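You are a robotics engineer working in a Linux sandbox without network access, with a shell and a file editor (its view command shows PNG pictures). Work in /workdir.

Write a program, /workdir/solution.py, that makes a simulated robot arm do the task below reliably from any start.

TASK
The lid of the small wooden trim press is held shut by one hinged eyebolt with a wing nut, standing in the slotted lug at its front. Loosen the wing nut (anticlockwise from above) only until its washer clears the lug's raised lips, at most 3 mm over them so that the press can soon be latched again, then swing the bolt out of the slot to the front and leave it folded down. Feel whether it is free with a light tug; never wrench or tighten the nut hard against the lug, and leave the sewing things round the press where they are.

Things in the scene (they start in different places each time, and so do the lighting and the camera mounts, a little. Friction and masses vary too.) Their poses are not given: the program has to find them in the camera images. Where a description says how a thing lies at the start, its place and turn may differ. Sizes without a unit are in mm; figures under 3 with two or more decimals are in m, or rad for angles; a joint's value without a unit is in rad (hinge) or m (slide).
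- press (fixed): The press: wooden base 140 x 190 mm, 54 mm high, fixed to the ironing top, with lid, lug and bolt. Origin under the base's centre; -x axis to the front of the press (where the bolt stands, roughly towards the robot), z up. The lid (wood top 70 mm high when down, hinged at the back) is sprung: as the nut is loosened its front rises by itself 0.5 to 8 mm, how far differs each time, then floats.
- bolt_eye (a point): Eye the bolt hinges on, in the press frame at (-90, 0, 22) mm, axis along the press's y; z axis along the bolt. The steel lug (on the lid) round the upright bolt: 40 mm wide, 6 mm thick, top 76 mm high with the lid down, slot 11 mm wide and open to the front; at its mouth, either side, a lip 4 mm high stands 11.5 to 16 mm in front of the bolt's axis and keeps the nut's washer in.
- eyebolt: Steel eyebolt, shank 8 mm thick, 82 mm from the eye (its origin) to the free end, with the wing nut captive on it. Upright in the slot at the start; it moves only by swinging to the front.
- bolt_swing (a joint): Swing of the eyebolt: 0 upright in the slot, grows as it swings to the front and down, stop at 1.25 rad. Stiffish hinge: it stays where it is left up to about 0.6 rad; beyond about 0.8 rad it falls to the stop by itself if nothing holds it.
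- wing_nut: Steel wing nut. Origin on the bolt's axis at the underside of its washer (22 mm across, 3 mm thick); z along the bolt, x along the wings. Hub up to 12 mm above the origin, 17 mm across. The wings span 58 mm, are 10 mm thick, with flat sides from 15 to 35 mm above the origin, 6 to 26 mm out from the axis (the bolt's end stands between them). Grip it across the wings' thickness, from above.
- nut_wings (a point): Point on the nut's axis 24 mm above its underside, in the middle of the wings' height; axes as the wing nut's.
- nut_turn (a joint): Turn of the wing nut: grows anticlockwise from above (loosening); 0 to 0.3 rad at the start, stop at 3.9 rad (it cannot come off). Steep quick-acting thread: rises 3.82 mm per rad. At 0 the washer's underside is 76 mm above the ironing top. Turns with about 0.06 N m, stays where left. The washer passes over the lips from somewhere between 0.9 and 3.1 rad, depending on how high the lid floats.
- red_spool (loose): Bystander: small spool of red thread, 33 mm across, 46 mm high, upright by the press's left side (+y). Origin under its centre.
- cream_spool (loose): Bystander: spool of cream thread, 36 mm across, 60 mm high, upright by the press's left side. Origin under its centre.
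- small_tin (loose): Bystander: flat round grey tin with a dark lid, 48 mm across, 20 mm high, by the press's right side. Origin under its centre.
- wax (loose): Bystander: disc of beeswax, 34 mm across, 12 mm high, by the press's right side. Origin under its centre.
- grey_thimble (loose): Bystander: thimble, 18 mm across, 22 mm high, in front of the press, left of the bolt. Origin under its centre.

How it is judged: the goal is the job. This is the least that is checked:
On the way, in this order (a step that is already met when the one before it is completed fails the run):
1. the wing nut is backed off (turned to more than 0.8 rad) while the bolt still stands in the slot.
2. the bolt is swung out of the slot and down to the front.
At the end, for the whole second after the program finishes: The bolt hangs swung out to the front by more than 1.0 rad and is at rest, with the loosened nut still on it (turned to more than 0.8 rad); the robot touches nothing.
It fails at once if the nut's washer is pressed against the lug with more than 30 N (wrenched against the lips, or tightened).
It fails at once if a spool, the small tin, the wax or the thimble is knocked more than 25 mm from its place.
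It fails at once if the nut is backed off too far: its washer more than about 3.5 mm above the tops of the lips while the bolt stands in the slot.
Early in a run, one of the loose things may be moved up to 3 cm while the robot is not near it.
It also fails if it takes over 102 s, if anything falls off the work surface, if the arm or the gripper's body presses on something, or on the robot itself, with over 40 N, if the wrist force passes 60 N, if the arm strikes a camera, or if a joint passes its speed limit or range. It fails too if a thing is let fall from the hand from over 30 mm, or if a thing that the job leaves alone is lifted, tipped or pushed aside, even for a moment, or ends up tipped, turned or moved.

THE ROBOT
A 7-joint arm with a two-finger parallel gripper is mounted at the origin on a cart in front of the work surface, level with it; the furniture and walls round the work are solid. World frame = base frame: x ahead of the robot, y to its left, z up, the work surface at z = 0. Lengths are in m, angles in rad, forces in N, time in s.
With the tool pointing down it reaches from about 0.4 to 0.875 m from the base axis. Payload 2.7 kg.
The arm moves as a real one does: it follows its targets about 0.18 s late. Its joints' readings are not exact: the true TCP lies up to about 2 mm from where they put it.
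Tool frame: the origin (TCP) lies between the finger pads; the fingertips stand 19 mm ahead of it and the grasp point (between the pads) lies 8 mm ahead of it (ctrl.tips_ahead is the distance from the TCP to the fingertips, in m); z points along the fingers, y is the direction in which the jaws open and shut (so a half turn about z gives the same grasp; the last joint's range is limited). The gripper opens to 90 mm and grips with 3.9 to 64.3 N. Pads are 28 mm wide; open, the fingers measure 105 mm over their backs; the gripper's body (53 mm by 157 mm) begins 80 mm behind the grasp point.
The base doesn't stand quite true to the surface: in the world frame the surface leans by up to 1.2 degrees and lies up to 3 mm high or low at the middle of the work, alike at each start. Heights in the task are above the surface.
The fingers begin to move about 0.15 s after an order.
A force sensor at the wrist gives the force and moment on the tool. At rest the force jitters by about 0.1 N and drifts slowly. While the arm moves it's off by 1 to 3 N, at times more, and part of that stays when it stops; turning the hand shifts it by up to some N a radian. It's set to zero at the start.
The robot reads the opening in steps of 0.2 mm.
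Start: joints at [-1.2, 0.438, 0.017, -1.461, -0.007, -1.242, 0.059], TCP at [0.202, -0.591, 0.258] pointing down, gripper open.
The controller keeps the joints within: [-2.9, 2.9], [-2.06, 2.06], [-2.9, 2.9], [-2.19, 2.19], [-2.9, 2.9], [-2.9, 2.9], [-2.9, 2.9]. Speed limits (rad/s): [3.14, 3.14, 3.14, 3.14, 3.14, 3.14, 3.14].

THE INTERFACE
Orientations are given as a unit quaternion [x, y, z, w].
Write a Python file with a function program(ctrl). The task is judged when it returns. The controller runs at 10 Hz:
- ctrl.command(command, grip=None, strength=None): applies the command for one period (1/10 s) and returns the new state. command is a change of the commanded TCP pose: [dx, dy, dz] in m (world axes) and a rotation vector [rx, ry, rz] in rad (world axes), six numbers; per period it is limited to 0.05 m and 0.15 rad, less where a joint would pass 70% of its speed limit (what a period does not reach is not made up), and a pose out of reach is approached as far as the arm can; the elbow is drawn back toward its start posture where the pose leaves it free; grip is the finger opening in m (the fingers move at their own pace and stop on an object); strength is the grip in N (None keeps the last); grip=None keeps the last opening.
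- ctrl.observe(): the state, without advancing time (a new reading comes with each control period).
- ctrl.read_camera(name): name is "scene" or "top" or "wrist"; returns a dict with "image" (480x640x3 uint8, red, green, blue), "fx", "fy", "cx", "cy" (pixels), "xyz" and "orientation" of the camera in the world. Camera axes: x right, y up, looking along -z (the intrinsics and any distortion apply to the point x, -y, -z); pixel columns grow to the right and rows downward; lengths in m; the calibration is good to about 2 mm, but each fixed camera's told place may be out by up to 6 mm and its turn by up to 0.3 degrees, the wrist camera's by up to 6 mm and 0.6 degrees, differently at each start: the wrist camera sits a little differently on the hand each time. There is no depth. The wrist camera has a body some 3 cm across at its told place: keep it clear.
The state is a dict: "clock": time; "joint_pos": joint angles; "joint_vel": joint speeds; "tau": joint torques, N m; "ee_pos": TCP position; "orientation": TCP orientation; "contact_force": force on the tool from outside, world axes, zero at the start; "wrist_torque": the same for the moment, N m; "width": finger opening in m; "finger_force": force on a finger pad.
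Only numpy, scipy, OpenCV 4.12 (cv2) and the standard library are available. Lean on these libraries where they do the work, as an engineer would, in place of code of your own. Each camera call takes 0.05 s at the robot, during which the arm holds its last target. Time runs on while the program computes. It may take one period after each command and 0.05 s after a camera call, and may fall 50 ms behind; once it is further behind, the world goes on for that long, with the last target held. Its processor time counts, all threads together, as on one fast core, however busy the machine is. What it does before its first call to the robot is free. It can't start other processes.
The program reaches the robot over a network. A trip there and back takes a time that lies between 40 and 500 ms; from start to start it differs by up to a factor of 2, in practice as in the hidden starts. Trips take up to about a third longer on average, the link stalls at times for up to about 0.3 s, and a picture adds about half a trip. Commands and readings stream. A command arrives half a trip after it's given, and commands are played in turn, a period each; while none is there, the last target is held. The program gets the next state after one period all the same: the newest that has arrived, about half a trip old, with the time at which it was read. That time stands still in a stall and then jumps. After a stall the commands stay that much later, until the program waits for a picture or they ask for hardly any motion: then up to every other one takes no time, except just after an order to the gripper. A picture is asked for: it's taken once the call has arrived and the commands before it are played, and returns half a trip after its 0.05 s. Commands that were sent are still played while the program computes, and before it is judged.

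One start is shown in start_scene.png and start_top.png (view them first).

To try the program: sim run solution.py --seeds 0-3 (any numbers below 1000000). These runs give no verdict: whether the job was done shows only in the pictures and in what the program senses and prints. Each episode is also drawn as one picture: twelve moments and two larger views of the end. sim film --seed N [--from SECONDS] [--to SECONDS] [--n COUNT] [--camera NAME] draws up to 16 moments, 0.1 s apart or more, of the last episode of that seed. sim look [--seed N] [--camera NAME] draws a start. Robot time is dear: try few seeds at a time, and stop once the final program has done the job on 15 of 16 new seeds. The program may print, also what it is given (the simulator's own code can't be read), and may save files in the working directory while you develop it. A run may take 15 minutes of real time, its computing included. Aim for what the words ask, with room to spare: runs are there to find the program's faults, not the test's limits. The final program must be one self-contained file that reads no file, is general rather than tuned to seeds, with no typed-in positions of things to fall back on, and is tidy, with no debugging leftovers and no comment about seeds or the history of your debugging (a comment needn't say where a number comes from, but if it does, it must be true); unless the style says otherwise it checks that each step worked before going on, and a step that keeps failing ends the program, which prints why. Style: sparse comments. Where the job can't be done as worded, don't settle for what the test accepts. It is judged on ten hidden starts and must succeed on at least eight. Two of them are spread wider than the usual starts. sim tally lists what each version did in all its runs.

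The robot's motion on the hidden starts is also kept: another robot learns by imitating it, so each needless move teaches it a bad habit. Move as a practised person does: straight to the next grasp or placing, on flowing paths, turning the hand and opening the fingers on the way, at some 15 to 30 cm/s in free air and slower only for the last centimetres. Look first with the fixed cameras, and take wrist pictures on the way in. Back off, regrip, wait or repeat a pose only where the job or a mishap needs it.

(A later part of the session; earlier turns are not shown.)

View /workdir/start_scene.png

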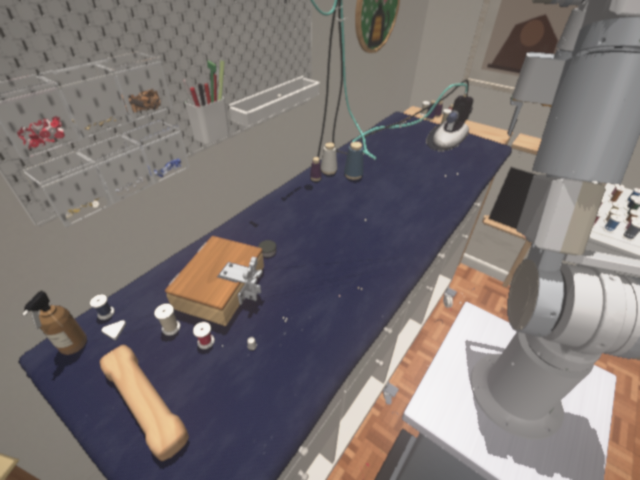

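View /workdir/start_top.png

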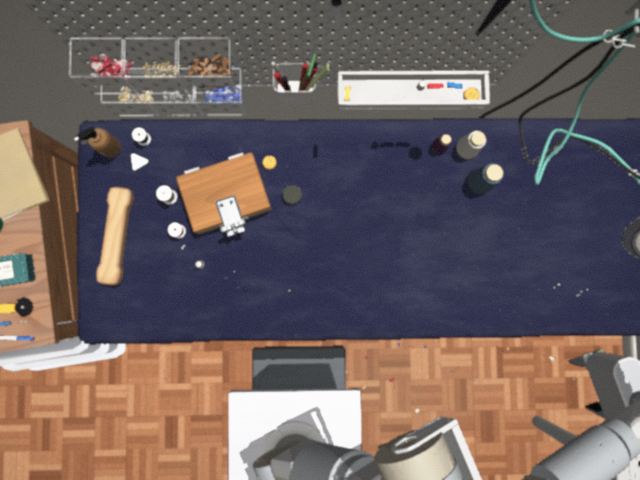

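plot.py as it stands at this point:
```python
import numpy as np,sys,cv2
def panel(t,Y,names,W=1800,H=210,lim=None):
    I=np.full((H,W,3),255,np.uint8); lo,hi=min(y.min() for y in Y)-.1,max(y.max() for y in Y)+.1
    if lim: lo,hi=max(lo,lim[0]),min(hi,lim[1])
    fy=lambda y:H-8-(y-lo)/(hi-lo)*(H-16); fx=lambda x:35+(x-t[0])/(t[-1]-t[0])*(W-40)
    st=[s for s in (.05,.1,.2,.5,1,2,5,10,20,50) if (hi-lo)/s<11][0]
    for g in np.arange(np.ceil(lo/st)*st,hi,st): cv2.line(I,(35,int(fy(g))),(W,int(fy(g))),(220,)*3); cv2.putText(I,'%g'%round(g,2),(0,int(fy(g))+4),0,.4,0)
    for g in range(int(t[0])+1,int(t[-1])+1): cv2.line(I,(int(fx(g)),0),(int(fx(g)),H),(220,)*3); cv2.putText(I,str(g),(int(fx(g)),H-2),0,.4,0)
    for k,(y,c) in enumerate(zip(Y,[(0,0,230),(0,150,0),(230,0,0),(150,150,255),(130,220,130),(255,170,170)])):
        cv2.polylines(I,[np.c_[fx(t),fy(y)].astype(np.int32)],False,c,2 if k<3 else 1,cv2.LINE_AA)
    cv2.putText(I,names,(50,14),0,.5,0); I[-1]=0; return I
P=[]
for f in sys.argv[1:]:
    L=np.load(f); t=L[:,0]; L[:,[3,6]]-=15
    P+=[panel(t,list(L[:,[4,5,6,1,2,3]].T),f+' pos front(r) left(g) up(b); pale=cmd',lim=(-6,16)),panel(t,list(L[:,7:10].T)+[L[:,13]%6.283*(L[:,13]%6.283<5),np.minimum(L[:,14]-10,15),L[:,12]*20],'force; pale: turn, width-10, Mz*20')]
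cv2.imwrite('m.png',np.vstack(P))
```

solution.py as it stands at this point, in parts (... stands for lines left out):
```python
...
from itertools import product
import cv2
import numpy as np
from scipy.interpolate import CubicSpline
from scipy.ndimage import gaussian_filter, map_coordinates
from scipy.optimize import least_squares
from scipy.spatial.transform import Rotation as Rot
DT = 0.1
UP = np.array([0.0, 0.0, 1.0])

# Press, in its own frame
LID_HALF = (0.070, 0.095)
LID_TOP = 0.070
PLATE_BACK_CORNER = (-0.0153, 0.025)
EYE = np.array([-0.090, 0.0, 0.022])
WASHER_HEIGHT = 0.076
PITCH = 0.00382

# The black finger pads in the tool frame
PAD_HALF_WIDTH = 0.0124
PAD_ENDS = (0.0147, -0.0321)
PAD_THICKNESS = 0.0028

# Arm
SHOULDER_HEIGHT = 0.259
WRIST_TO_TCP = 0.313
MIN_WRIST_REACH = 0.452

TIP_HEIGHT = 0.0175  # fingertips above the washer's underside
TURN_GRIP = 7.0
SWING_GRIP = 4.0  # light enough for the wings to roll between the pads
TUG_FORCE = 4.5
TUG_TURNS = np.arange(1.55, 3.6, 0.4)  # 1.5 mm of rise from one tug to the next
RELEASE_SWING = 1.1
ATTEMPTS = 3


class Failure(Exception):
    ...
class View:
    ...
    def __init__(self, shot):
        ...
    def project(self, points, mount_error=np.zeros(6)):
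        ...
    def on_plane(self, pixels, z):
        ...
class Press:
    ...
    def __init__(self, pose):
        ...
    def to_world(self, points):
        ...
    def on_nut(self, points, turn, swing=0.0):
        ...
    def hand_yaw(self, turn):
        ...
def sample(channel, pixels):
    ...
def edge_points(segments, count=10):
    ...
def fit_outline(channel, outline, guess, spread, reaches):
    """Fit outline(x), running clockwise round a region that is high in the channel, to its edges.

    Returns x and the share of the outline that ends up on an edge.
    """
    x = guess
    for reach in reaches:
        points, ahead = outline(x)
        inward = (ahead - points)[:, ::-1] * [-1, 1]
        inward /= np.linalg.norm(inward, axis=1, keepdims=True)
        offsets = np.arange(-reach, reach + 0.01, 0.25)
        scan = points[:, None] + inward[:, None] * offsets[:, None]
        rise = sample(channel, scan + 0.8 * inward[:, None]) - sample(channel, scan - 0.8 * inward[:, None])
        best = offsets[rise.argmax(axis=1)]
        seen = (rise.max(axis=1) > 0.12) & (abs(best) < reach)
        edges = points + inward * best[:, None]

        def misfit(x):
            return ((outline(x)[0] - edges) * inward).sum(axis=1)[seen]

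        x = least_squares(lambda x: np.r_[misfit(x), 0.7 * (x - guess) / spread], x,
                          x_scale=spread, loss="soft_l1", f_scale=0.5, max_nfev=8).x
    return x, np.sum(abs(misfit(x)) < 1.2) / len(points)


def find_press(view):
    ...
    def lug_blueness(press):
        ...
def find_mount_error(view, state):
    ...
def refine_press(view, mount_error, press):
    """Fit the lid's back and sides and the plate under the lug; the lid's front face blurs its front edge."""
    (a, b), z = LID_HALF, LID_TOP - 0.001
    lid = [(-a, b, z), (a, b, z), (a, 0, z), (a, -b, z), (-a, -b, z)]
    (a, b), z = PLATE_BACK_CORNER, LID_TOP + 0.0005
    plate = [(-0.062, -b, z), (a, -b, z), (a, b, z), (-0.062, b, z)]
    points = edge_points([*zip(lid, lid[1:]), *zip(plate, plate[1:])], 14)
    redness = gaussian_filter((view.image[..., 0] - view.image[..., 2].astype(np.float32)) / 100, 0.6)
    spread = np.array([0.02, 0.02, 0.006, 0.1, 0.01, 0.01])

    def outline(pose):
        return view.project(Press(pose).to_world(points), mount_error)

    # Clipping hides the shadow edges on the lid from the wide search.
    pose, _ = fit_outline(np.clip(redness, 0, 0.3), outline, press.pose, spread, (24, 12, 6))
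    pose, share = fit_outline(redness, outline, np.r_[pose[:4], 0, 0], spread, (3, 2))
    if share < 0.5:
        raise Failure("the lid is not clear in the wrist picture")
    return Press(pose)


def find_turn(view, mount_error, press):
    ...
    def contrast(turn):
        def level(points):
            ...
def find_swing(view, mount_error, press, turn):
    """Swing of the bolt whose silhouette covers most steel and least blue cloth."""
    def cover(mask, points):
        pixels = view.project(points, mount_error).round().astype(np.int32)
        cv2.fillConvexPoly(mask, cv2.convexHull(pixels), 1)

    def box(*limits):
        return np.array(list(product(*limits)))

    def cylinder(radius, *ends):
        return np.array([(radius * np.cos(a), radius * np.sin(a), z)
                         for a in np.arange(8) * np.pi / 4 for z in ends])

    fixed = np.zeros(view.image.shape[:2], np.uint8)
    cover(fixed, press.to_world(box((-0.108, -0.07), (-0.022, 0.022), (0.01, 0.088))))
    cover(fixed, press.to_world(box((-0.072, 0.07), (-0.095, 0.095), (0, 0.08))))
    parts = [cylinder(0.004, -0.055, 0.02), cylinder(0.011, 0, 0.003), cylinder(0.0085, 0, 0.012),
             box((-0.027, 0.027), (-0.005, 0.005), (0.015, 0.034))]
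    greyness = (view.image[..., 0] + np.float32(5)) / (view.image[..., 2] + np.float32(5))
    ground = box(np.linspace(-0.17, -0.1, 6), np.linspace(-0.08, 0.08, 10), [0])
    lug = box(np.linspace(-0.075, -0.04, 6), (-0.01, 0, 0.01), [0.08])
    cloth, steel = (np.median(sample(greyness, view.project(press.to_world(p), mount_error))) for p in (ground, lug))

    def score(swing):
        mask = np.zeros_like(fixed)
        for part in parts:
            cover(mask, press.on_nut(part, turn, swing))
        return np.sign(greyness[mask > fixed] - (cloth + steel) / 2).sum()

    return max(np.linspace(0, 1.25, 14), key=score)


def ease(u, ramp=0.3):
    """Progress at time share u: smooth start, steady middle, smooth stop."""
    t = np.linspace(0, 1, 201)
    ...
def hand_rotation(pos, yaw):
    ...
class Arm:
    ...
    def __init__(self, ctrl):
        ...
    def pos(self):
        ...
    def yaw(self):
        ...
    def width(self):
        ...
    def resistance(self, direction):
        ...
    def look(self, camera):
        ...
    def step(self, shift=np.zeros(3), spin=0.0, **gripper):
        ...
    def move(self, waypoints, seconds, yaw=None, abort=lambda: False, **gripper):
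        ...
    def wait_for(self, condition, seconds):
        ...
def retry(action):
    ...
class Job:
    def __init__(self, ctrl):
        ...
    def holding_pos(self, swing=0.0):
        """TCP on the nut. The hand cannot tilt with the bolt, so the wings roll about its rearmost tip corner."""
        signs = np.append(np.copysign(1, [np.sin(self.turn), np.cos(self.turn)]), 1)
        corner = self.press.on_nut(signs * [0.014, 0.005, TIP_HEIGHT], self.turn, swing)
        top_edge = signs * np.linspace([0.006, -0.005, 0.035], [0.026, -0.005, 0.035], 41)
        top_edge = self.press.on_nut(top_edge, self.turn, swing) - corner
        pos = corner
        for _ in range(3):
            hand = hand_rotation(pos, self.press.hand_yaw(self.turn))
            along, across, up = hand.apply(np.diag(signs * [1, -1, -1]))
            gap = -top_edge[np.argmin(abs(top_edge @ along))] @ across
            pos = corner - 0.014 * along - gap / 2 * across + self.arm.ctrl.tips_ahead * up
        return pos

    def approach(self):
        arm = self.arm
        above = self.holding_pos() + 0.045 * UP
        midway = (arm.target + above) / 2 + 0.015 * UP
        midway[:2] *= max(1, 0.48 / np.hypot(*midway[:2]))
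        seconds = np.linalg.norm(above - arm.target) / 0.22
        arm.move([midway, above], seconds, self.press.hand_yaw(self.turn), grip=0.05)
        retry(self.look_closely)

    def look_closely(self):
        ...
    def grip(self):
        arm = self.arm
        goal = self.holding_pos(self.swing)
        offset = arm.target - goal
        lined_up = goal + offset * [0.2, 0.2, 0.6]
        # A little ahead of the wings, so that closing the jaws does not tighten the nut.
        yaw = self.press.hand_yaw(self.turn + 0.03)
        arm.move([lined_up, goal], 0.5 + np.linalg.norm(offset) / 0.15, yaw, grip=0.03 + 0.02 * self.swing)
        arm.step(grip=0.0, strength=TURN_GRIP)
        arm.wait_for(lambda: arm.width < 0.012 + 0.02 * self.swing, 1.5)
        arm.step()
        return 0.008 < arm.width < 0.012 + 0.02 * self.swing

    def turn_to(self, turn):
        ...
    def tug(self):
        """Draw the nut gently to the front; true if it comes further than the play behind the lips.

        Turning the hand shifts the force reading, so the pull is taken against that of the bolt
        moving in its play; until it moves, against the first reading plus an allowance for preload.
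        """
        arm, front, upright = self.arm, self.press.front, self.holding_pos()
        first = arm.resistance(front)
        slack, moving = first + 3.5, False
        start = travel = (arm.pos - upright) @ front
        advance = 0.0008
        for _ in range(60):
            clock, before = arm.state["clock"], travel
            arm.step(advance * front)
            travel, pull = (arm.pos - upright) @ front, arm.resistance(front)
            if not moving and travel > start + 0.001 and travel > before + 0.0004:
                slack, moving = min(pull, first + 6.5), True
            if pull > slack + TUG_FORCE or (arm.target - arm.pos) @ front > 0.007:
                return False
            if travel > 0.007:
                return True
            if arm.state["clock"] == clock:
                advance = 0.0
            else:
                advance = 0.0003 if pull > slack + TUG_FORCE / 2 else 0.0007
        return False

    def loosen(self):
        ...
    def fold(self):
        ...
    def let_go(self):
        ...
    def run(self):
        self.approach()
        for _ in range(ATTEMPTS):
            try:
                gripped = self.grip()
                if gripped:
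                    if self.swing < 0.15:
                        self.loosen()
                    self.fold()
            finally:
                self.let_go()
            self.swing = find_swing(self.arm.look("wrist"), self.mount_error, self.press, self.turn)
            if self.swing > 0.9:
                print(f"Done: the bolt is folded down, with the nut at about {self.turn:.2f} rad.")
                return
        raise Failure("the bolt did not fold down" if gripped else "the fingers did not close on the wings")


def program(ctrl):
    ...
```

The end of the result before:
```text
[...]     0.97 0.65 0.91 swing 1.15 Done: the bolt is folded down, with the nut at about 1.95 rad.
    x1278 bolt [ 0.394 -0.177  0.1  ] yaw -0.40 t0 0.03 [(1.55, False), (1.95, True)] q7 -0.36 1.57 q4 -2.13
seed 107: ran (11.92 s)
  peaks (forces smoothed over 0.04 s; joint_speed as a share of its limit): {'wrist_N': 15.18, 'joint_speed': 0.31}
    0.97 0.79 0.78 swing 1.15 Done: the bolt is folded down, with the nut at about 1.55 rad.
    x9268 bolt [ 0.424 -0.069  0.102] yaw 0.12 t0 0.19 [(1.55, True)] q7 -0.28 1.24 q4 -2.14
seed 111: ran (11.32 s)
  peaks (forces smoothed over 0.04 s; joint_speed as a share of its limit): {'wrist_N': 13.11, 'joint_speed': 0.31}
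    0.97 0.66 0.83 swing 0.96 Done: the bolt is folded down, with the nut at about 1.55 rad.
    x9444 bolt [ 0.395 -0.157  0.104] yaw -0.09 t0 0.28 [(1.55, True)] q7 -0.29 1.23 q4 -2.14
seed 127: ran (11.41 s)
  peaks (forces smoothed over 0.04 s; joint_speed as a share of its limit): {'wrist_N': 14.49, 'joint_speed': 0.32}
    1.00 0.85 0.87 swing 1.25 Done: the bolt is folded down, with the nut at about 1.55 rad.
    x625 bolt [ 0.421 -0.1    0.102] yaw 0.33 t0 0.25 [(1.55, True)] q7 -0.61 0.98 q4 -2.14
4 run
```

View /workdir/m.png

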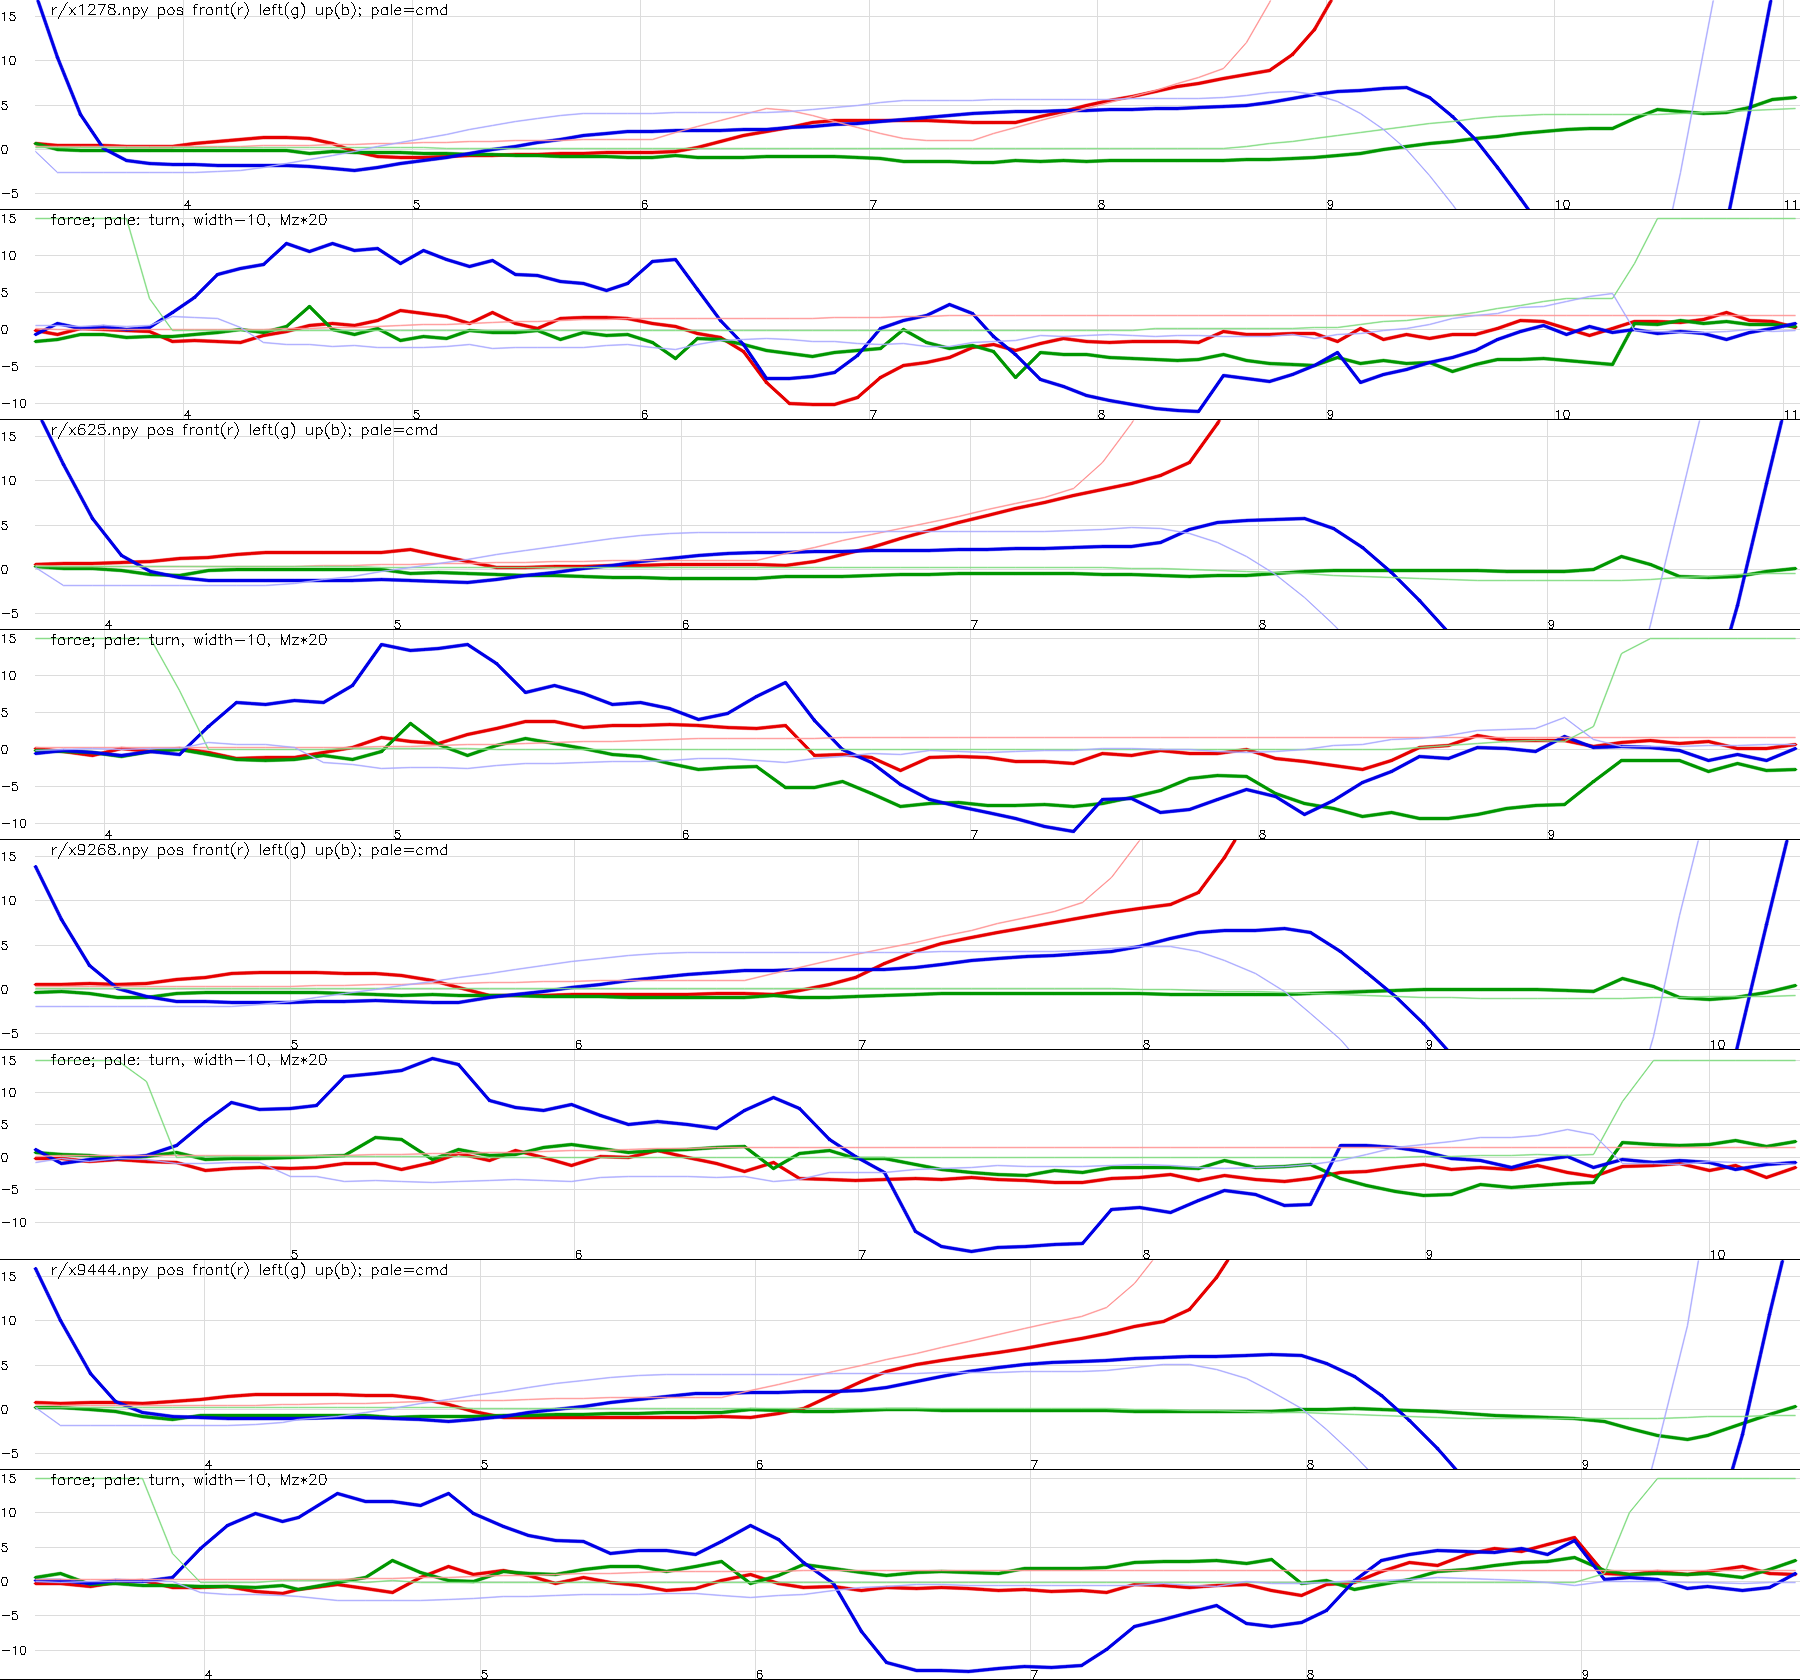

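```bash
cd /workdir; sed -i 's/PAD_ENDS = (0.0147, -0.0321)/PAD_ENDS = (0.0159, -0.0311)/' solution.py; cat > ov.py <<'E'
from solution import *
import solution,pickle,sys,time
np.set_printoptions(suppress=True,linewidth=200,precision=1)
fo=solution.fit_outline; last={}
def f(*a):
    r=fo(*a); print('%.2f'%r[1],end=' '); last['p']=a[1](r[0])[0]; return r
solution.fit_outline=f; rows=[]
for fn in sys.argv[1:]:
    D=pickle.load(open(fn,'rb')); S=D['shots']; print(fn,end=' ')
    p=find_press(View(S[0][1])); m=find_mount_error(View(S[1][1]),S[1][2]); v=View(S[2][1]); q=refine_press(v,m,p); o=Press(D['pose'])
    b=lambda p:p.on_nut([0,0,.024],0)
    t=D['ev'][-1][0]; w=View(S[-1][1]); t0=time.process_time(); sw=find_swing(w,m,q,t)
    print(m*1e3,(b(q)-b(p))@q.axes*1e3,(b(q)-b(o))@q.axes*1e3,np.degrees(q.pose[3:]-p.pose[3:]),'turn %.2f swing %.2f'%(find_turn(v,m,q),sw),round(time.process_time()-t0,3))
    A=v.image.copy(); B=w.image.copy()
    for u in last['p']: cv2.circle(A,tuple(u.round().astype(int)),1,(0,255,0),-1)
    for u in w.project(q.on_nut([[0,0,0],[0,0,-.03],[.026,0,.034],[-.026,0,.034],[.026,0,.016],[-.026,0,.016]],t,1.25),m): cv2.circle(B,tuple(u.round().astype(int)),2,(0,255,0),-1)
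    rows.append(np.vstack([A[60:390,40:440],B[90:330,110:510]]))
while len(rows)%4: rows.append(rows[0]*0)
cv2.imwrite('m2.png',np.vstack([np.hstack(rows[i:i+4]) for i in range(0,len(rows),4)])[...,::-1])
E
python3 ov.py r/*.pkl old/*.pkl
```

View /workdir/m2.png

```text
r/x1278.pkl 0.97 0.64 0.78 [-3.  -2.3 -1.1  1.6  1.7 -4.6] [ 1.7 -9.8 -1.8] [-0.8  0.3 -1.8] [0.2 0.7 0.8] turn 0.00 swing 1.15 0.014
r/x625.pkl 1.00 0.85 0.87 [ 0.4 -1.2 -3.2 -0.1  9.5 -0.7] [-3.3 -0.7  1.3] [ 0.1 -0.  -1.1] [0.4 0.2 1.6] turn 0.25 swing 1.15 0.014
r/x9268.pkl 0.97 0.78 0.78 [-2.6  0.3 -2.3 -0.2  8.   2.4] [-1.   6.   0.8] [-0.  -0.1 -0.9] [0.5 0.1 1.5] turn 0.19 swing 1.15 0.013
r/x9444.pkl 0.97 0.70 0.83 [-1.6 -2.1 -0.1 -0.4  4.3  3.1] [-1.6  4.9  2.8] [ 0.1  0.  -1. ] [0.7 0.5 2.3] turn 0.28 swing 0.96 0.014
old/x4391.pkl 1.00 0.92 0.95 [ 3.2 -2.7  0.1  1.3  5.9  0.2] [-0.5 -6.8  1.5] [ 0. -0. -1.] [0.5 0.2 1.3] turn 0.27 swing 1.25 0.013
old/x4916.pkl 0.99 0.91 0.93 [-3.4 -3.5  0.6  2.7 10.9  0.7] [-2.  -1.1  0.1] [ 0.  -0.1 -1. ] [0.9 1.  1.6] turn 0.16 swing 1.15 0.013
old/x7677.pkl 0.99 0.90 0.95 [-1.1 -4.2 -2.1  1.   0.4 -8.1] [-2.7 -3.7 -1.3] [ 0.1  0.  -1. ] [0.3 1.  1.3] turn 0.04 swing 1.25 0.015
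old/x7750.pkl 1.00 0.86 0.89 [-1.3 -0.5  2.3  1.2  8.  -1.1] [ 0.9  5.8 -1.6] [ 0.  -0.  -1.1] [0.3 0.7 1.6] turn 0.27 swing 1.15 0.014
```

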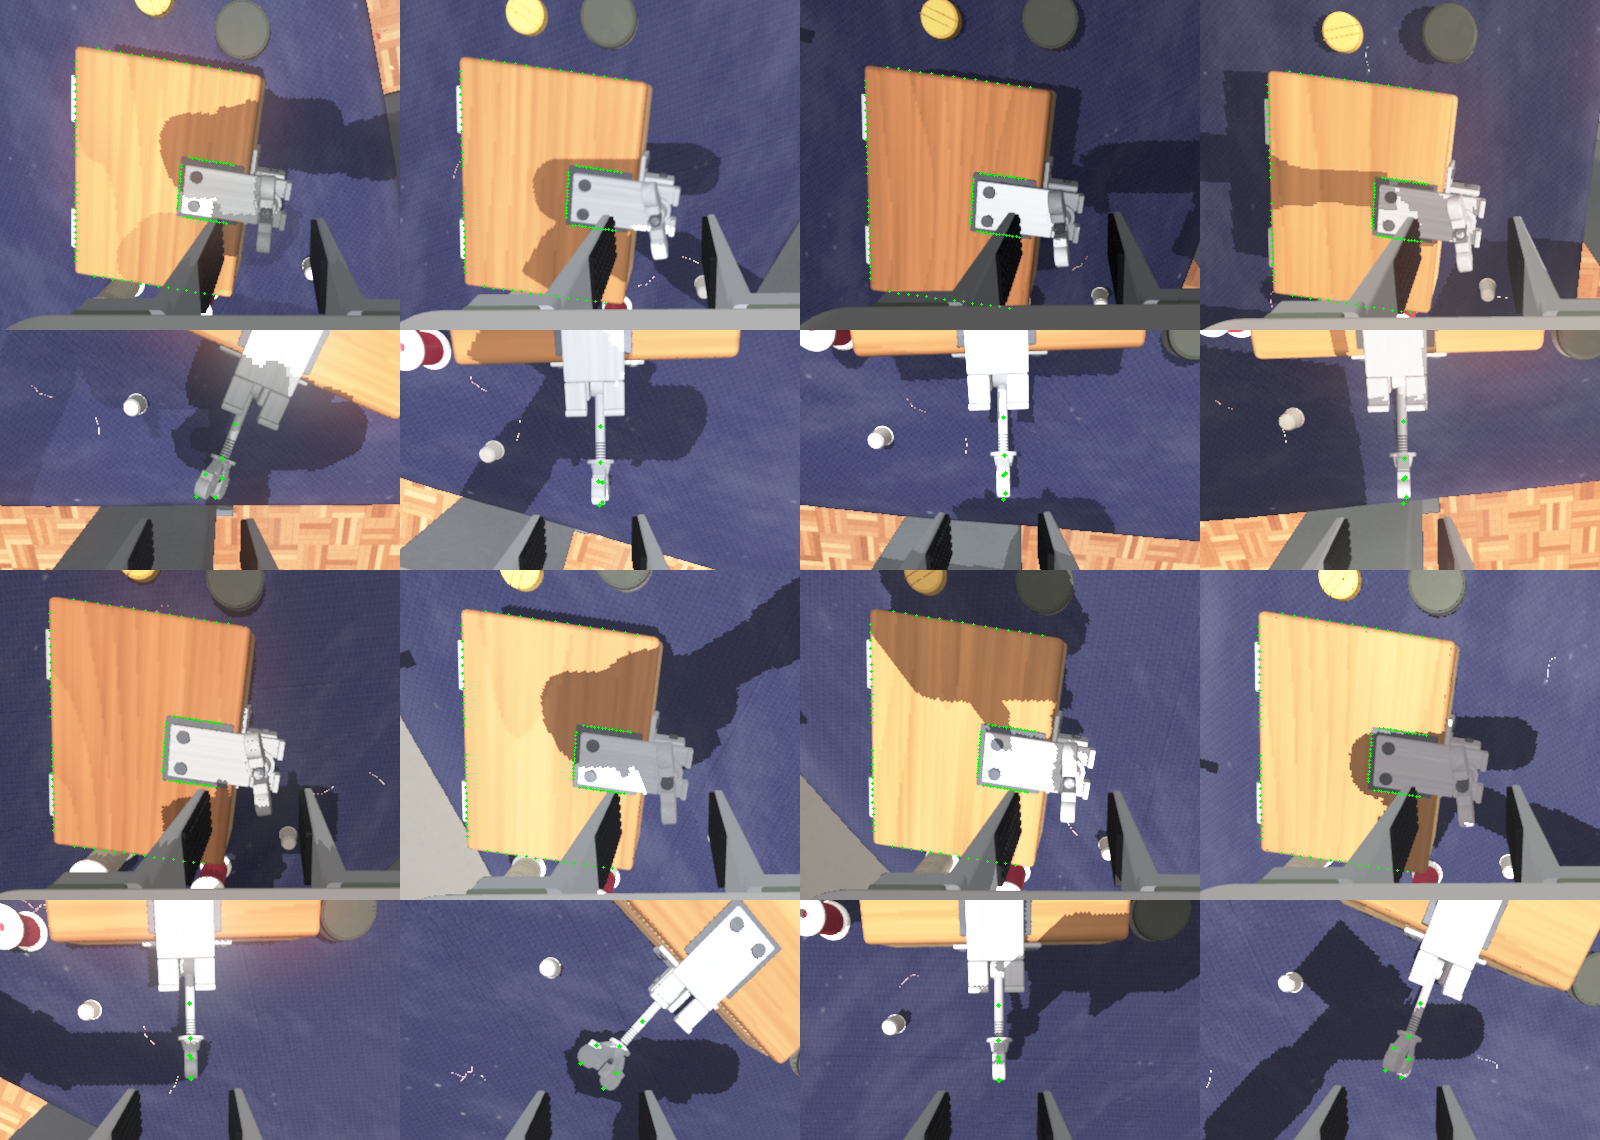

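```bash
cd /workdir; python3 - <<'E'
s=open('solution.py').read()
def R(a,b):
    global s
    assert s.count(a)==1,a
    s=s.replace(a,b)
R("TIP_HEIGHT = 0.0175","TIP_HEIGHT = 0.018"); R("TUG_FORCE = 4.5","TUG_FORCE = 4.0")
R("+ 0.045 * UP","+ 0.07 * UP"); R("self.press.hand_yaw(self.turn), grip=0.05)","self.press.hand_yaw(self.turn))")
R(" / 2 + 0.015 * UP"," / 2")
R("(24, 12, 6)","(28, 16, 10, 6)"); R("(3, 2))","(4, 3, 2))"); R("np.r_[pose[:4], 0, 0], spread, (4","np.r_[pose[:4], 0, 0], spread, (4")
R("max_nfev=8","max_nfev=12")
R("offset * [0.2, 0.2, 0.6]","offset * [0.15, 0.15, 0.5]")
R('''    parts = [cylinder(0.004, -0.055, 0.02), cylinder(0.011, 0, 0.003), cylinder(0.0085, 0, 0.012),
             box((-0.027, 0.027), (-0.005, 0.005), (0.015, 0.034))]
''','''    wing_profile = [(0.008, 0.010), (0.026, 0.018), (0.028, 0.028), (0.020, 0.034)]
    wings = np.vstack([box((-x, x), (-0.005, 0.005), [z]) for x, z in wing_profile])
    parts = [cylinder(0.004, -0.055, 0.02), cylinder(0.011, 0, 0.003), cylinder(0.0085, 0, 0.012), wings]
''')
R("np.linspace(0, 1.25, 14)","[*np.arange(0, 0.75, 0.1), SWING_STOP]"); R("PITCH = 0.00382\n","PITCH = 0.00382\nSWING_STOP = 1.25\n"); R("self.swing > 0.9","self.swing == SWING_STOP")
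R('"""Swing of the bolt whose silhouette covers most steel and least blue cloth."""','"""Of the swings where the bolt can rest, the one whose silhouette covers most steel and least cloth."""')
R('''> 0.007:
                return False''','''> 0.006:
                arm.step(((upright - arm.target) @ front + 0.001) * front)
                return False''')
R('''            else:
                advance = 0.0003 if pull > slack + TUG_FORCE / 2 else 0.0007
''','''            elif pull > slack + TUG_FORCE / 2:
                advance = 0.0002
            else:
                advance = 0.0004 if travel < 0.004 else 0.0009
''')
R("        advance = 0.0008\n","        advance = 0.0006\n")
open('solution.py','w').write(s)
E
python3 ov.py r/*.pkl old/*.pkl; cat > rob.py <<'E'
from solution import *
import pickle,sys,time
rng=np.random.default_rng(0)
for fn in sys.argv[1:]:
    D=pickle.load(open(fn,'rb')); S=D['shots']; m=find_mount_error(View(S[1][1]),S[1][2]); v=View(S[2][1]); q=refine_press(v,m,find_press(View(S[0][1]))); E=[]; t=time.process_time()
    for i in range(25):
        p=Press(np.r_[q.pose[:2]+rng.uniform(-.014,.014,2),0,q.yaw+rng.uniform(-.04,.04),0,0])
        try: E.append(np.linalg.norm(refine_press(v,m,p).on_nut([0,0,.024],0)-q.on_nut([0,0,.024],0))*1e3)
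        except Failure: E.append(99)
    print(fn,np.sort(E)[[12,-4,-3,-2,-1]].round(1),round((time.process_time()-t)/25,3))
E
OMP_NUM_THREADS=1 python3 rob.py r/*.pkl old/*.pkl
```

```text
r/x1278.pkl 0.97 0.65 0.92 [-3.  -2.3 -1.1  1.6  2.  -4.5] [  2.5 -10.   -1.1] [ 0.   0.1 -1.1] [0.2 1.  1.3] turn 0.03 swing 1.25 0.013
r/x625.pkl 1.00 0.85 0.87 [ 0.4 -1.2 -3.2  0.1  9.4 -0.6] [-3.3 -0.8  1.3] [ 0.1 -0.1 -1.1] [0.4 0.2 1.6] turn 0.25 swing 1.25 0.013
r/x9268.pkl 0.97 0.77 0.79 [-2.6  0.3 -2.2 -0.2  7.9  2.4] [-0.9  5.9  1.1] [ 0.1 -0.2 -0.6] [0.5 0.2 1.6] turn 0.19 swing 1.25 0.013
r/x9444.pkl 0.97 0.68 0.83 [-1.6 -2.1 -0.1 -0.5  4.2  2.9] [-1.6  5.   2.6] [ 0.1  0.2 -1.1] [0.6 0.4 2.3] turn 0.28 swing 1.25 0.012
old/x4391.pkl 1.00 0.90 0.95 [ 3.1 -2.7  0.1  1.3  6.5  0. ] [-0.5 -6.8  1.5] [ 0.  -0.  -0.9] [0.5 0.2 1.4] turn 0.27 swing 1.25 0.013
old/x4916.pkl 0.99 0.92 0.93 [-3.4 -3.5  0.6  2.8 10.9  0.7] [-2.  -1.1  0.1] [ 0.1 -0.1 -1. ] [0.9 1.  1.6] turn 0.16 swing 1.25 0.013
old/x7677.pkl 0.99 0.90 0.95 [-1.2 -4.2 -2.1  1.2  0.6 -8.2] [-2.7 -3.8 -1.4] [ 0.1 -0.1 -1.1] [0.3 1.  1.3] turn 0.04 swing 1.25 0.013
old/x7750.pkl 1.00 0.86 0.88 [-1.3 -0.5  2.3  1.2  8.  -1.1] [ 0.9  5.8 -1.5] [ 0.  -0.1 -1. ] [0.4 0.7 1.6] turn 0.27 swing 1.25 0.012
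r/x1278.pkl [0.  0.1 0.1 0.1 0.1] 0.033
r/x625.pkl [0.  0.1 0.1 0.1 0.1] 0.031
r/x9268.pkl [0.1 0.1 0.1 0.1 0.1] 0.033
r/x9444.pkl [0.1 0.1 0.1 0.1 0.2] 0.033
old/x4391.pkl [0.1 0.1 0.1 0.1 0.1] 0.035
old/x4916.pkl [0.  0.  0.  0.1 0.1] 0.033
old/x7677.pkl [0.  0.1 0.1 0.1 0.1] 0.034
old/x7750.pkl [0.1 0.1 0.1 0.1 0.1] 0.031
```

```bash
cd /workdir; mv r/* old; cat solution.py dbg.py > t.py; sim run t.py --seeds 100,113,114,116,118,124 | grep -v 'drawn\|printed'
cat > an.py <<'E'
from solution import *
import pickle,sys
for fn in sys.argv[1:]:
    D=pickle.load(open(fn,'rb')); S=D['shots']; m=find_mount_error(View(S[1][1]),S[1][2]); q=refine_press(View(S[2][1]),m,Press(D['pose'])); v=View(S[-1][1])
    a,b,z=.07,.0943,.069; lid=[(-a,b,z),(0,b,z),(a,b,z),(a,-b,z),(0,-b,z),(-a,-b,z)]; a,b,z=-.015,.025,.0705; pl=[(-.062,-b,z),(a,-b,z),(a,b,z),(-.062,b,z)]
    P=edge_points([*zip(lid,lid[1:]),*zip(pl,pl[1:])],20); h=np.array([.072,0,.056])
    red=gaussian_filter((v.image[...,0]-1.*v.image[...,2])/100,.6)
    f=lambda x:v.project(q.to_world((P-h)@Rot.from_rotvec([0,x[0]/.176,0]).as_matrix().T+h+[x[1],x[2],0]),m)
    x,_=fit_outline(np.clip(red,0,.3),f,np.array([.004,0,0]),np.array([.02,.002,.002]),(10,5)); x,sh=fit_outline(red,f,x,np.array([.02,.002,.002]),(3,2))
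    L=D['L']; t=D['ev'][-1][0]; bias=L[-3:,7].mean()
    g=(v.image[...,0]+5.)/(v.image[...,2]+5.); W=np.array([(s*x_,y,z_) for x_,z_ in [(.008,.01),(.026,.018),(.028,.028),(.02,.034)] for s in(1,-1) for y in(.005,-.005)])
    def sc(tt):
        M=np.zeros((480,640),np.uint8); cv2.fillConvexPoly(M,cv2.convexHull(v.project(q.on_nut(W,tt,1.25),m).round().astype(np.int32)),1); return np.sign(g[M>0]-.8).sum()
    tt=max(np.arange(t-.7,t+.7,.05),key=sc)
    print(fn,'rise %.1f over %.1f turn %.2f seen %.2f |'%(x[0]*1e3,3.82*t-4-x[0]*1e3,t,tt),*['%s dF %.1f x %.1f;'%('free' if e[1] else 'held',L[e[2]-1,7]-L[e[2]:e[3]+(0 if e[1] else 5),7].min(),L[e[2]:e[3]+(0 if e[1] else 5),4].max()) for e in D['ev'] if len(e)>3],'peak pull %.1f'%(bias-L[:,7].min()))
E
python3 an.py r/*.pkl old/*.pkl; python3 plot.py $(ls -S r/*.npy | head -4)
```

View /workdir/m.png

```text
seed 100: ran (13.22 s)
  peaks (forces smoothed over 0.04 s; joint_speed as a share of its limit): {'wrist_N': 14.98, 'joint_speed': 0.32}
    0.97 0.57 0.92 swing 1.25 Done: the bolt is folded down, with the nut at about 1.55 rad.
    x3494 bolt [0.526 0.058 0.103] yaw -0.66 t0 0.21 [(1.55, True)] q7 0.06 2.27 q4 -2.02
seed 113: ran (16.85 s)
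  peaks (forces smoothed over 0.04 s; joint_speed as a share of its limit): {'wrist_N': 19.02, 'joint_speed': 0.32}
    1.00 0.92 0.92 swing 1.25 Done: the bolt is folded down, with the nut at about 2.75 rad.
    x7545 bolt [ 0.52  -0.128  0.098] yaw 0.48 t0 0.01 [(1.55, False), (1.95, False), (2.35, False), (2.75, True)] q7 -1.97 0.91 q4 -2.03
seed 114: ran (15.07 s)
  peaks (forces smoothed over 0.04 s; joint_speed as a share of its limit): {'wrist_N': 16.48, 'joint_speed': 0.33}
    1.00 0.85 0.88 swing 1.25 Done: the bolt is folded down, with the nut at about 2.35 rad.
    x1535 bolt [ 0.405 -0.212  0.099] yaw 0.15 t0 0.03 [(1.55, False), (1.95, False), (2.35, True)] q7 -1.50 0.97 q4 -2.12
seed 116: ran (17.54 s)
  peaks (forces smoothed over 0.04 s; joint_speed as a share of its limit): {'wrist_N': 16.91, 'joint_speed': 0.32}
    1.00 0.80 0.92 swing 1.25 Done: the bolt is folded down, with the nut at about 2.75 rad.
    x4872 bolt [0.576 0.083 0.101] yaw 0.14 t0 0.00 [(1.55, False), (1.95, False), (2.35, False), (2.75, True)] q7 -1.11 1.65 q4 -1.98
seed 118: ran (16.17 s)
  peaks (forces smoothed over 0.04 s; joint_speed as a share of its limit): {'wrist_N': 14.63, 'joint_speed': 0.31}
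    1.00 0.91 0.93 swing 1.25 Done: the bolt is folded down, with the nut at about 2.35 rad.
    x4402 bolt [0.49  0.19  0.103] yaw -0.17 t0 0.15 [(1.55, False), (1.95, False), (2.35, True)] q7 -0.14 2.10 q4 -2.06
seed 124: ran (15.63 s)
  peaks (forces smoothed over 0.04 s; joint_speed as a share of its limit): {'wrist_N': 15.29, 'joint_speed': 0.32}
    1.00 0.89 0.93 swing 1.25 Done: the bolt is folded down, with the nut at about 2.35 rad.
    x4810 bolt [0.499 0.06  0.101] yaw 0.63 t0 0.04 [(1.55, False), (1.95, False), (2.35, True)] q7 -1.32 1.12 q4 -2.13
6 run
r/x1535.pkl rise 5.1 over -0.2 turn 2.35 seen 2.35 | held dF 8.0 x 2.3; held dF 7.6 x 3.3; free dF 3.6 x 7.7; peak pull 9.7
r/x3494.pkl rise 1.1 over 0.8 turn 1.55 seen 1.30 | free dF 3.9 x 8.3; peak pull 5.6
r/x4402.pkl rise 5.7 over -0.7 turn 2.35 seen 2.35 | held dF 11.2 x 2.1; held dF 8.5 x 2.6; free dF 7.4 x 7.8; peak pull 10.0
r/x4810.pkl rise 4.7 over 0.3 turn 2.35 seen 2.35 | held dF 9.9 x 2.1; held dF 7.7 x 2.9; free dF 3.0 x 7.1; peak pull 10.1
r/x4872.pkl rise 10.8 over -4.3 turn 2.75 seen 2.60 | held dF 12.1 x 2.4; held dF 9.8 x 2.7; held dF 9.9 x 2.5; free dF 2.1 x 7.4; peak pull 13.2
r/x7545.pkl rise 10.3 over -3.8 turn 2.75 seen 2.75 | held dF 7.7 x 2.1; held dF 7.9 x 2.3; held dF 8.7 x 2.0; free dF 2.5 x 7.6; peak pull 9.3
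old/x1278.pkl rise 4.8 over -1.4 turn 1.95 seen 1.35 | held dF 11.0 x 3.2; free dF 0.5 x 7.5; peak pull 11.1
old/x4391.pkl rise 1.6 over 0.3 turn 1.55 seen 1.50 | peak pull 4.5
old/x4916.pkl rise 4.3 over 0.7 turn 2.35 seen 2.50 | peak pull 11.2
old/x625.pkl rise 4.1 over -2.2 turn 1.55 seen 1.60 | free dF 5.8 x 7.6; peak pull 3.2
old/x7677.pkl rise 0.1 over 1.8 turn 1.55 seen 1.50 | peak pull 5.1
old/x7750.pkl rise 2.0 over 1.5 turn 1.95 seen 1.35 | peak pull 11.3
old/x9268.pkl rise 1.1 over 0.8 turn 1.55 seen 1.55 | free dF 1.7 x 7.6; peak pull 1.9
old/x9444.pkl rise -1.9 over 3.8 turn 1.55 seen 2.15 | free dF 1.6 x 8.0; peak pull 3.7
```

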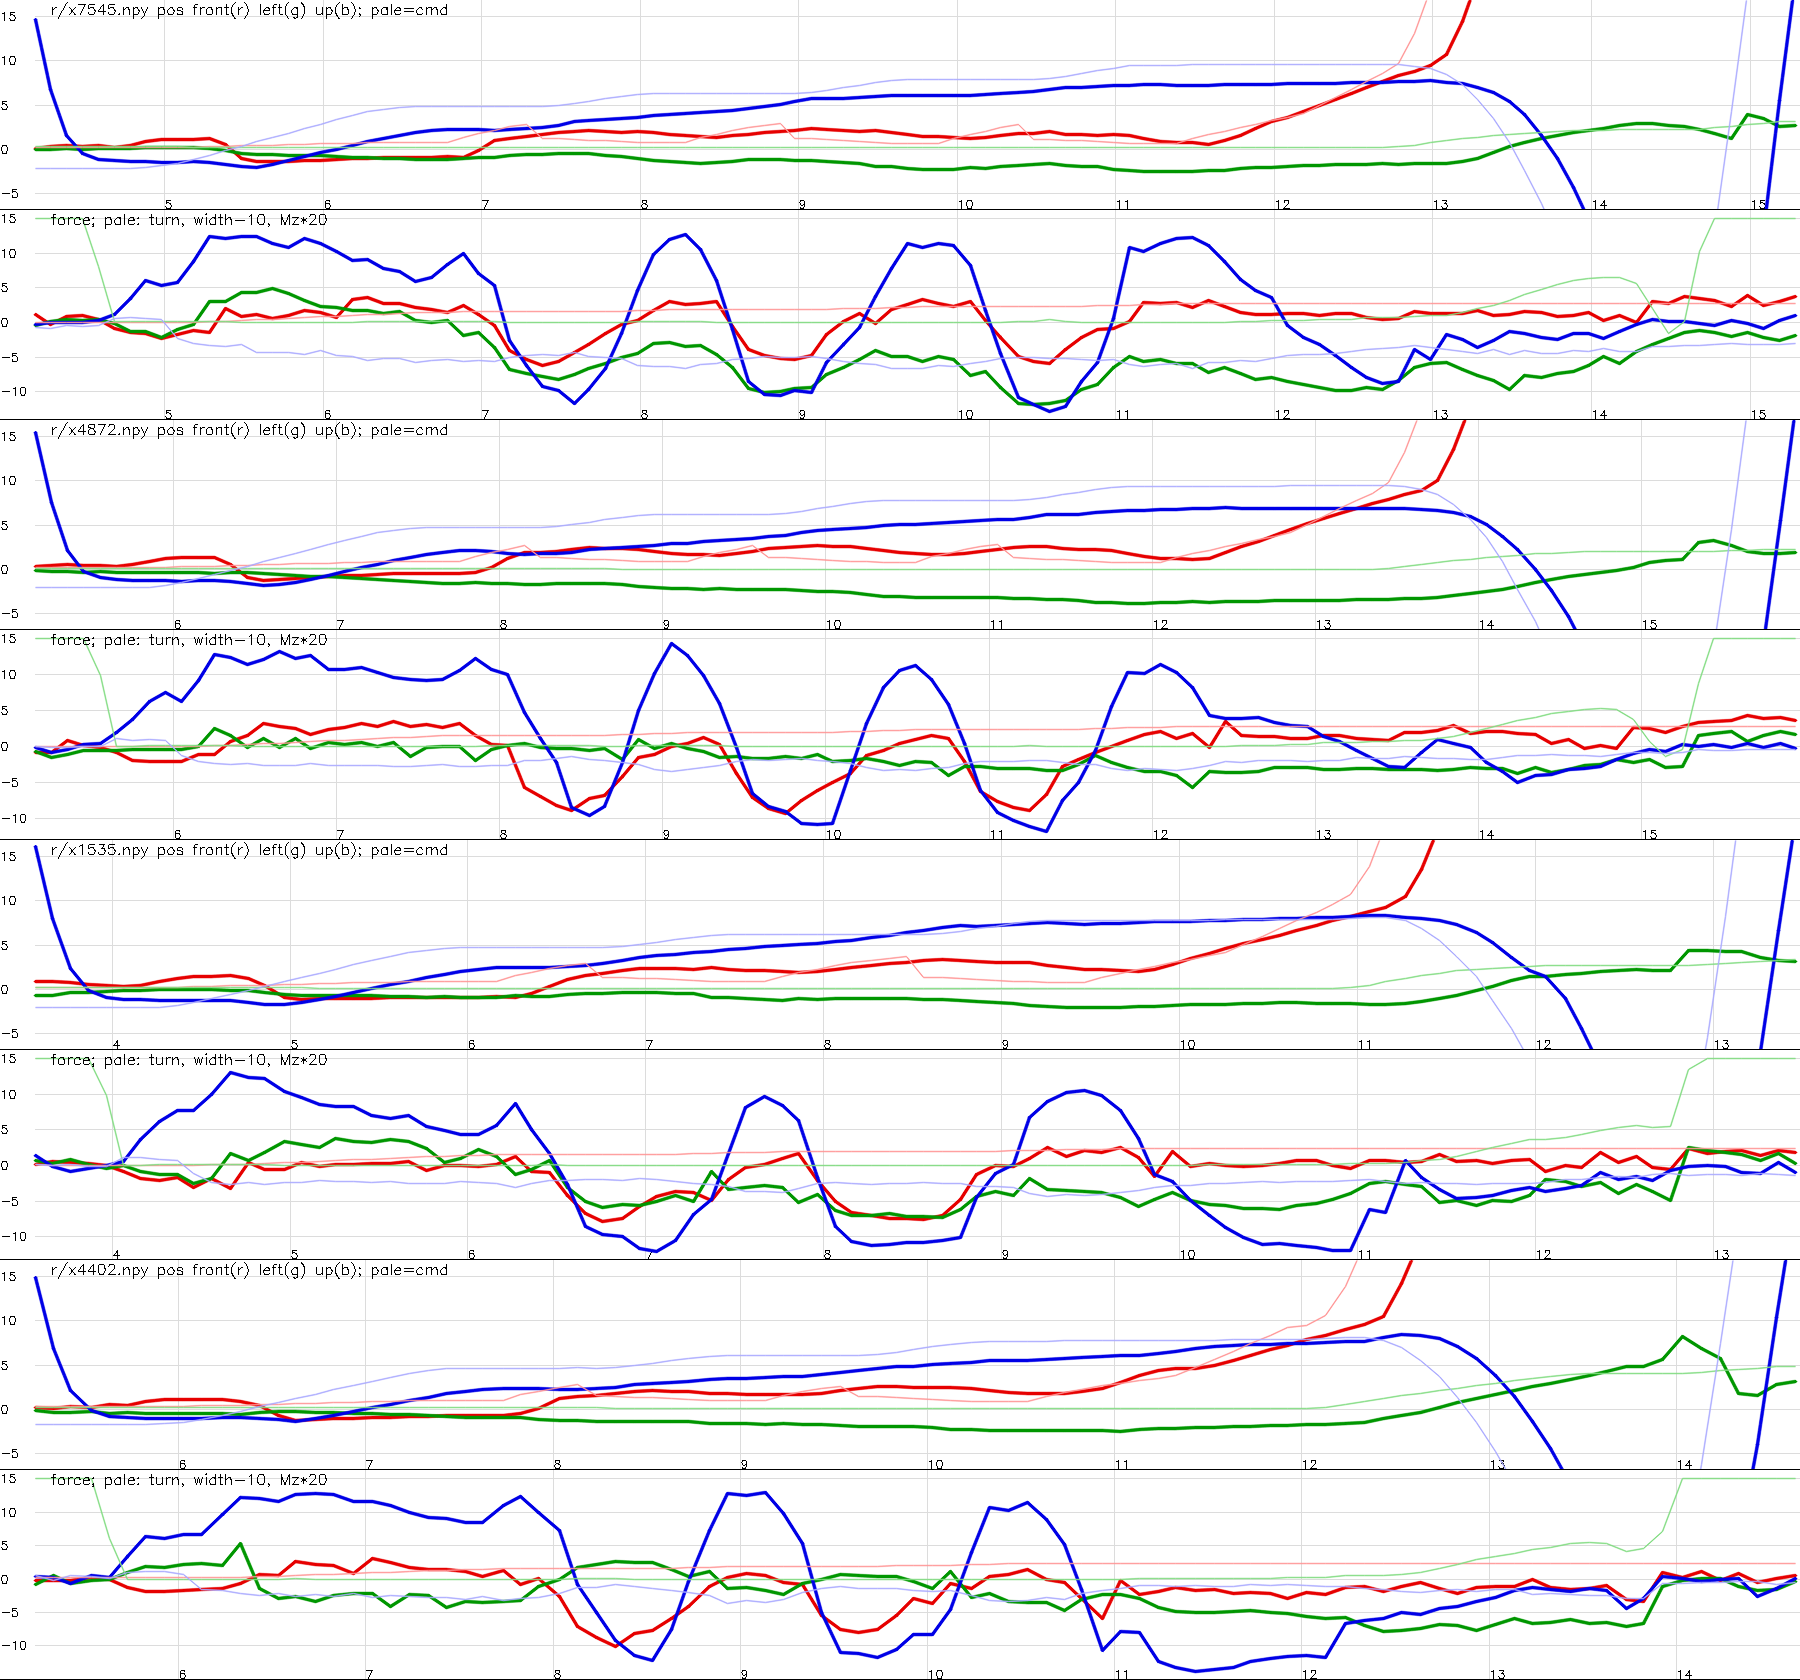

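```bash
cd /workdir; cat > sl.py <<'E'
from solution import *
import pickle,sys,types
for fn in sys.argv[1:]:
    D=pickle.load(open(fn,'rb')); j=Job.__new__(Job); j.press=Press(D['pose']); j.turn=D['ev'][-1][0]; j.arm=types.SimpleNamespace(ctrl=types.SimpleNamespace(tips_ahead=.019))
    A=np.linspace(0,1.25,126); P=np.array([j.holding_pos(a) for a in A]); o=[]
    for _,_,s in D['log'][D['ev'][-1][3]:]:
        a=A[np.linalg.norm(P-s['ee_pos'],axis=1).argmin()]
        if a>.6: o.append('%.2f:%.0f/%.0f'%(a,s['width']*1e3,s['finger_force']))
        if s['width']>.03: break
    print(fn,j.turn,*o)
E
python3 sl.py r/*.pkl; sim film --seed 113 --from 13.8 --to 14.9 --n 12 --camera wrist | tee o.txt; cp $(grep -o '/workdir.*png' o.txt) f.png
```

View /workdir/f.png

```text
r/x1535.pkl 2.35 0.68:14/4 0.75:14/4 0.85:15/3 0.92:15/4 0.98:16/4 1.02:15/7 1.04:15/6 1.06:24/0 1.07:36/0
r/x3494.pkl 1.55 0.62:10/4 0.70:10/4 0.77:11/4 0.83:11/4 0.89:11/4 0.93:12/4 0.95:11/7 0.96:11/6 0.98:20/0 1.00:31/0
r/x4402.pkl 2.35 0.67:14/4 0.75:15/4 0.83:15/3 0.90:15/3 0.95:15/3 1.00:14/7 1.01:15/6 1.02:17/0 1.03:29/0 1.05:40/0
r/x4810.pkl 2.35 0.61:14/4 0.69:14/4 0.77:15/4 0.85:15/3 0.93:15/3 0.98:14/4 1.03:13/7 1.04:13/6 1.05:17/0 1.07:27/0 1.08:39/0
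r/x4872.pkl 2.75 0.68:15/3 0.76:15/4 0.85:15/4 0.93:15/4 1.00:14/4 1.06:11/3 1.08:9/6 1.09:10/2 1.10:19/0 1.09:29/0 1.08:43/0
r/x7545.pkl 2.75 0.66:16/4 0.74:16/3 0.81:17/4 0.88:17/3 0.95:16/3 1.01:12/3 1.06:8/6 1.08:10/0 1.09:20/0 1.10:31/0
picture: /workdir/pics/part_1_113.png
```

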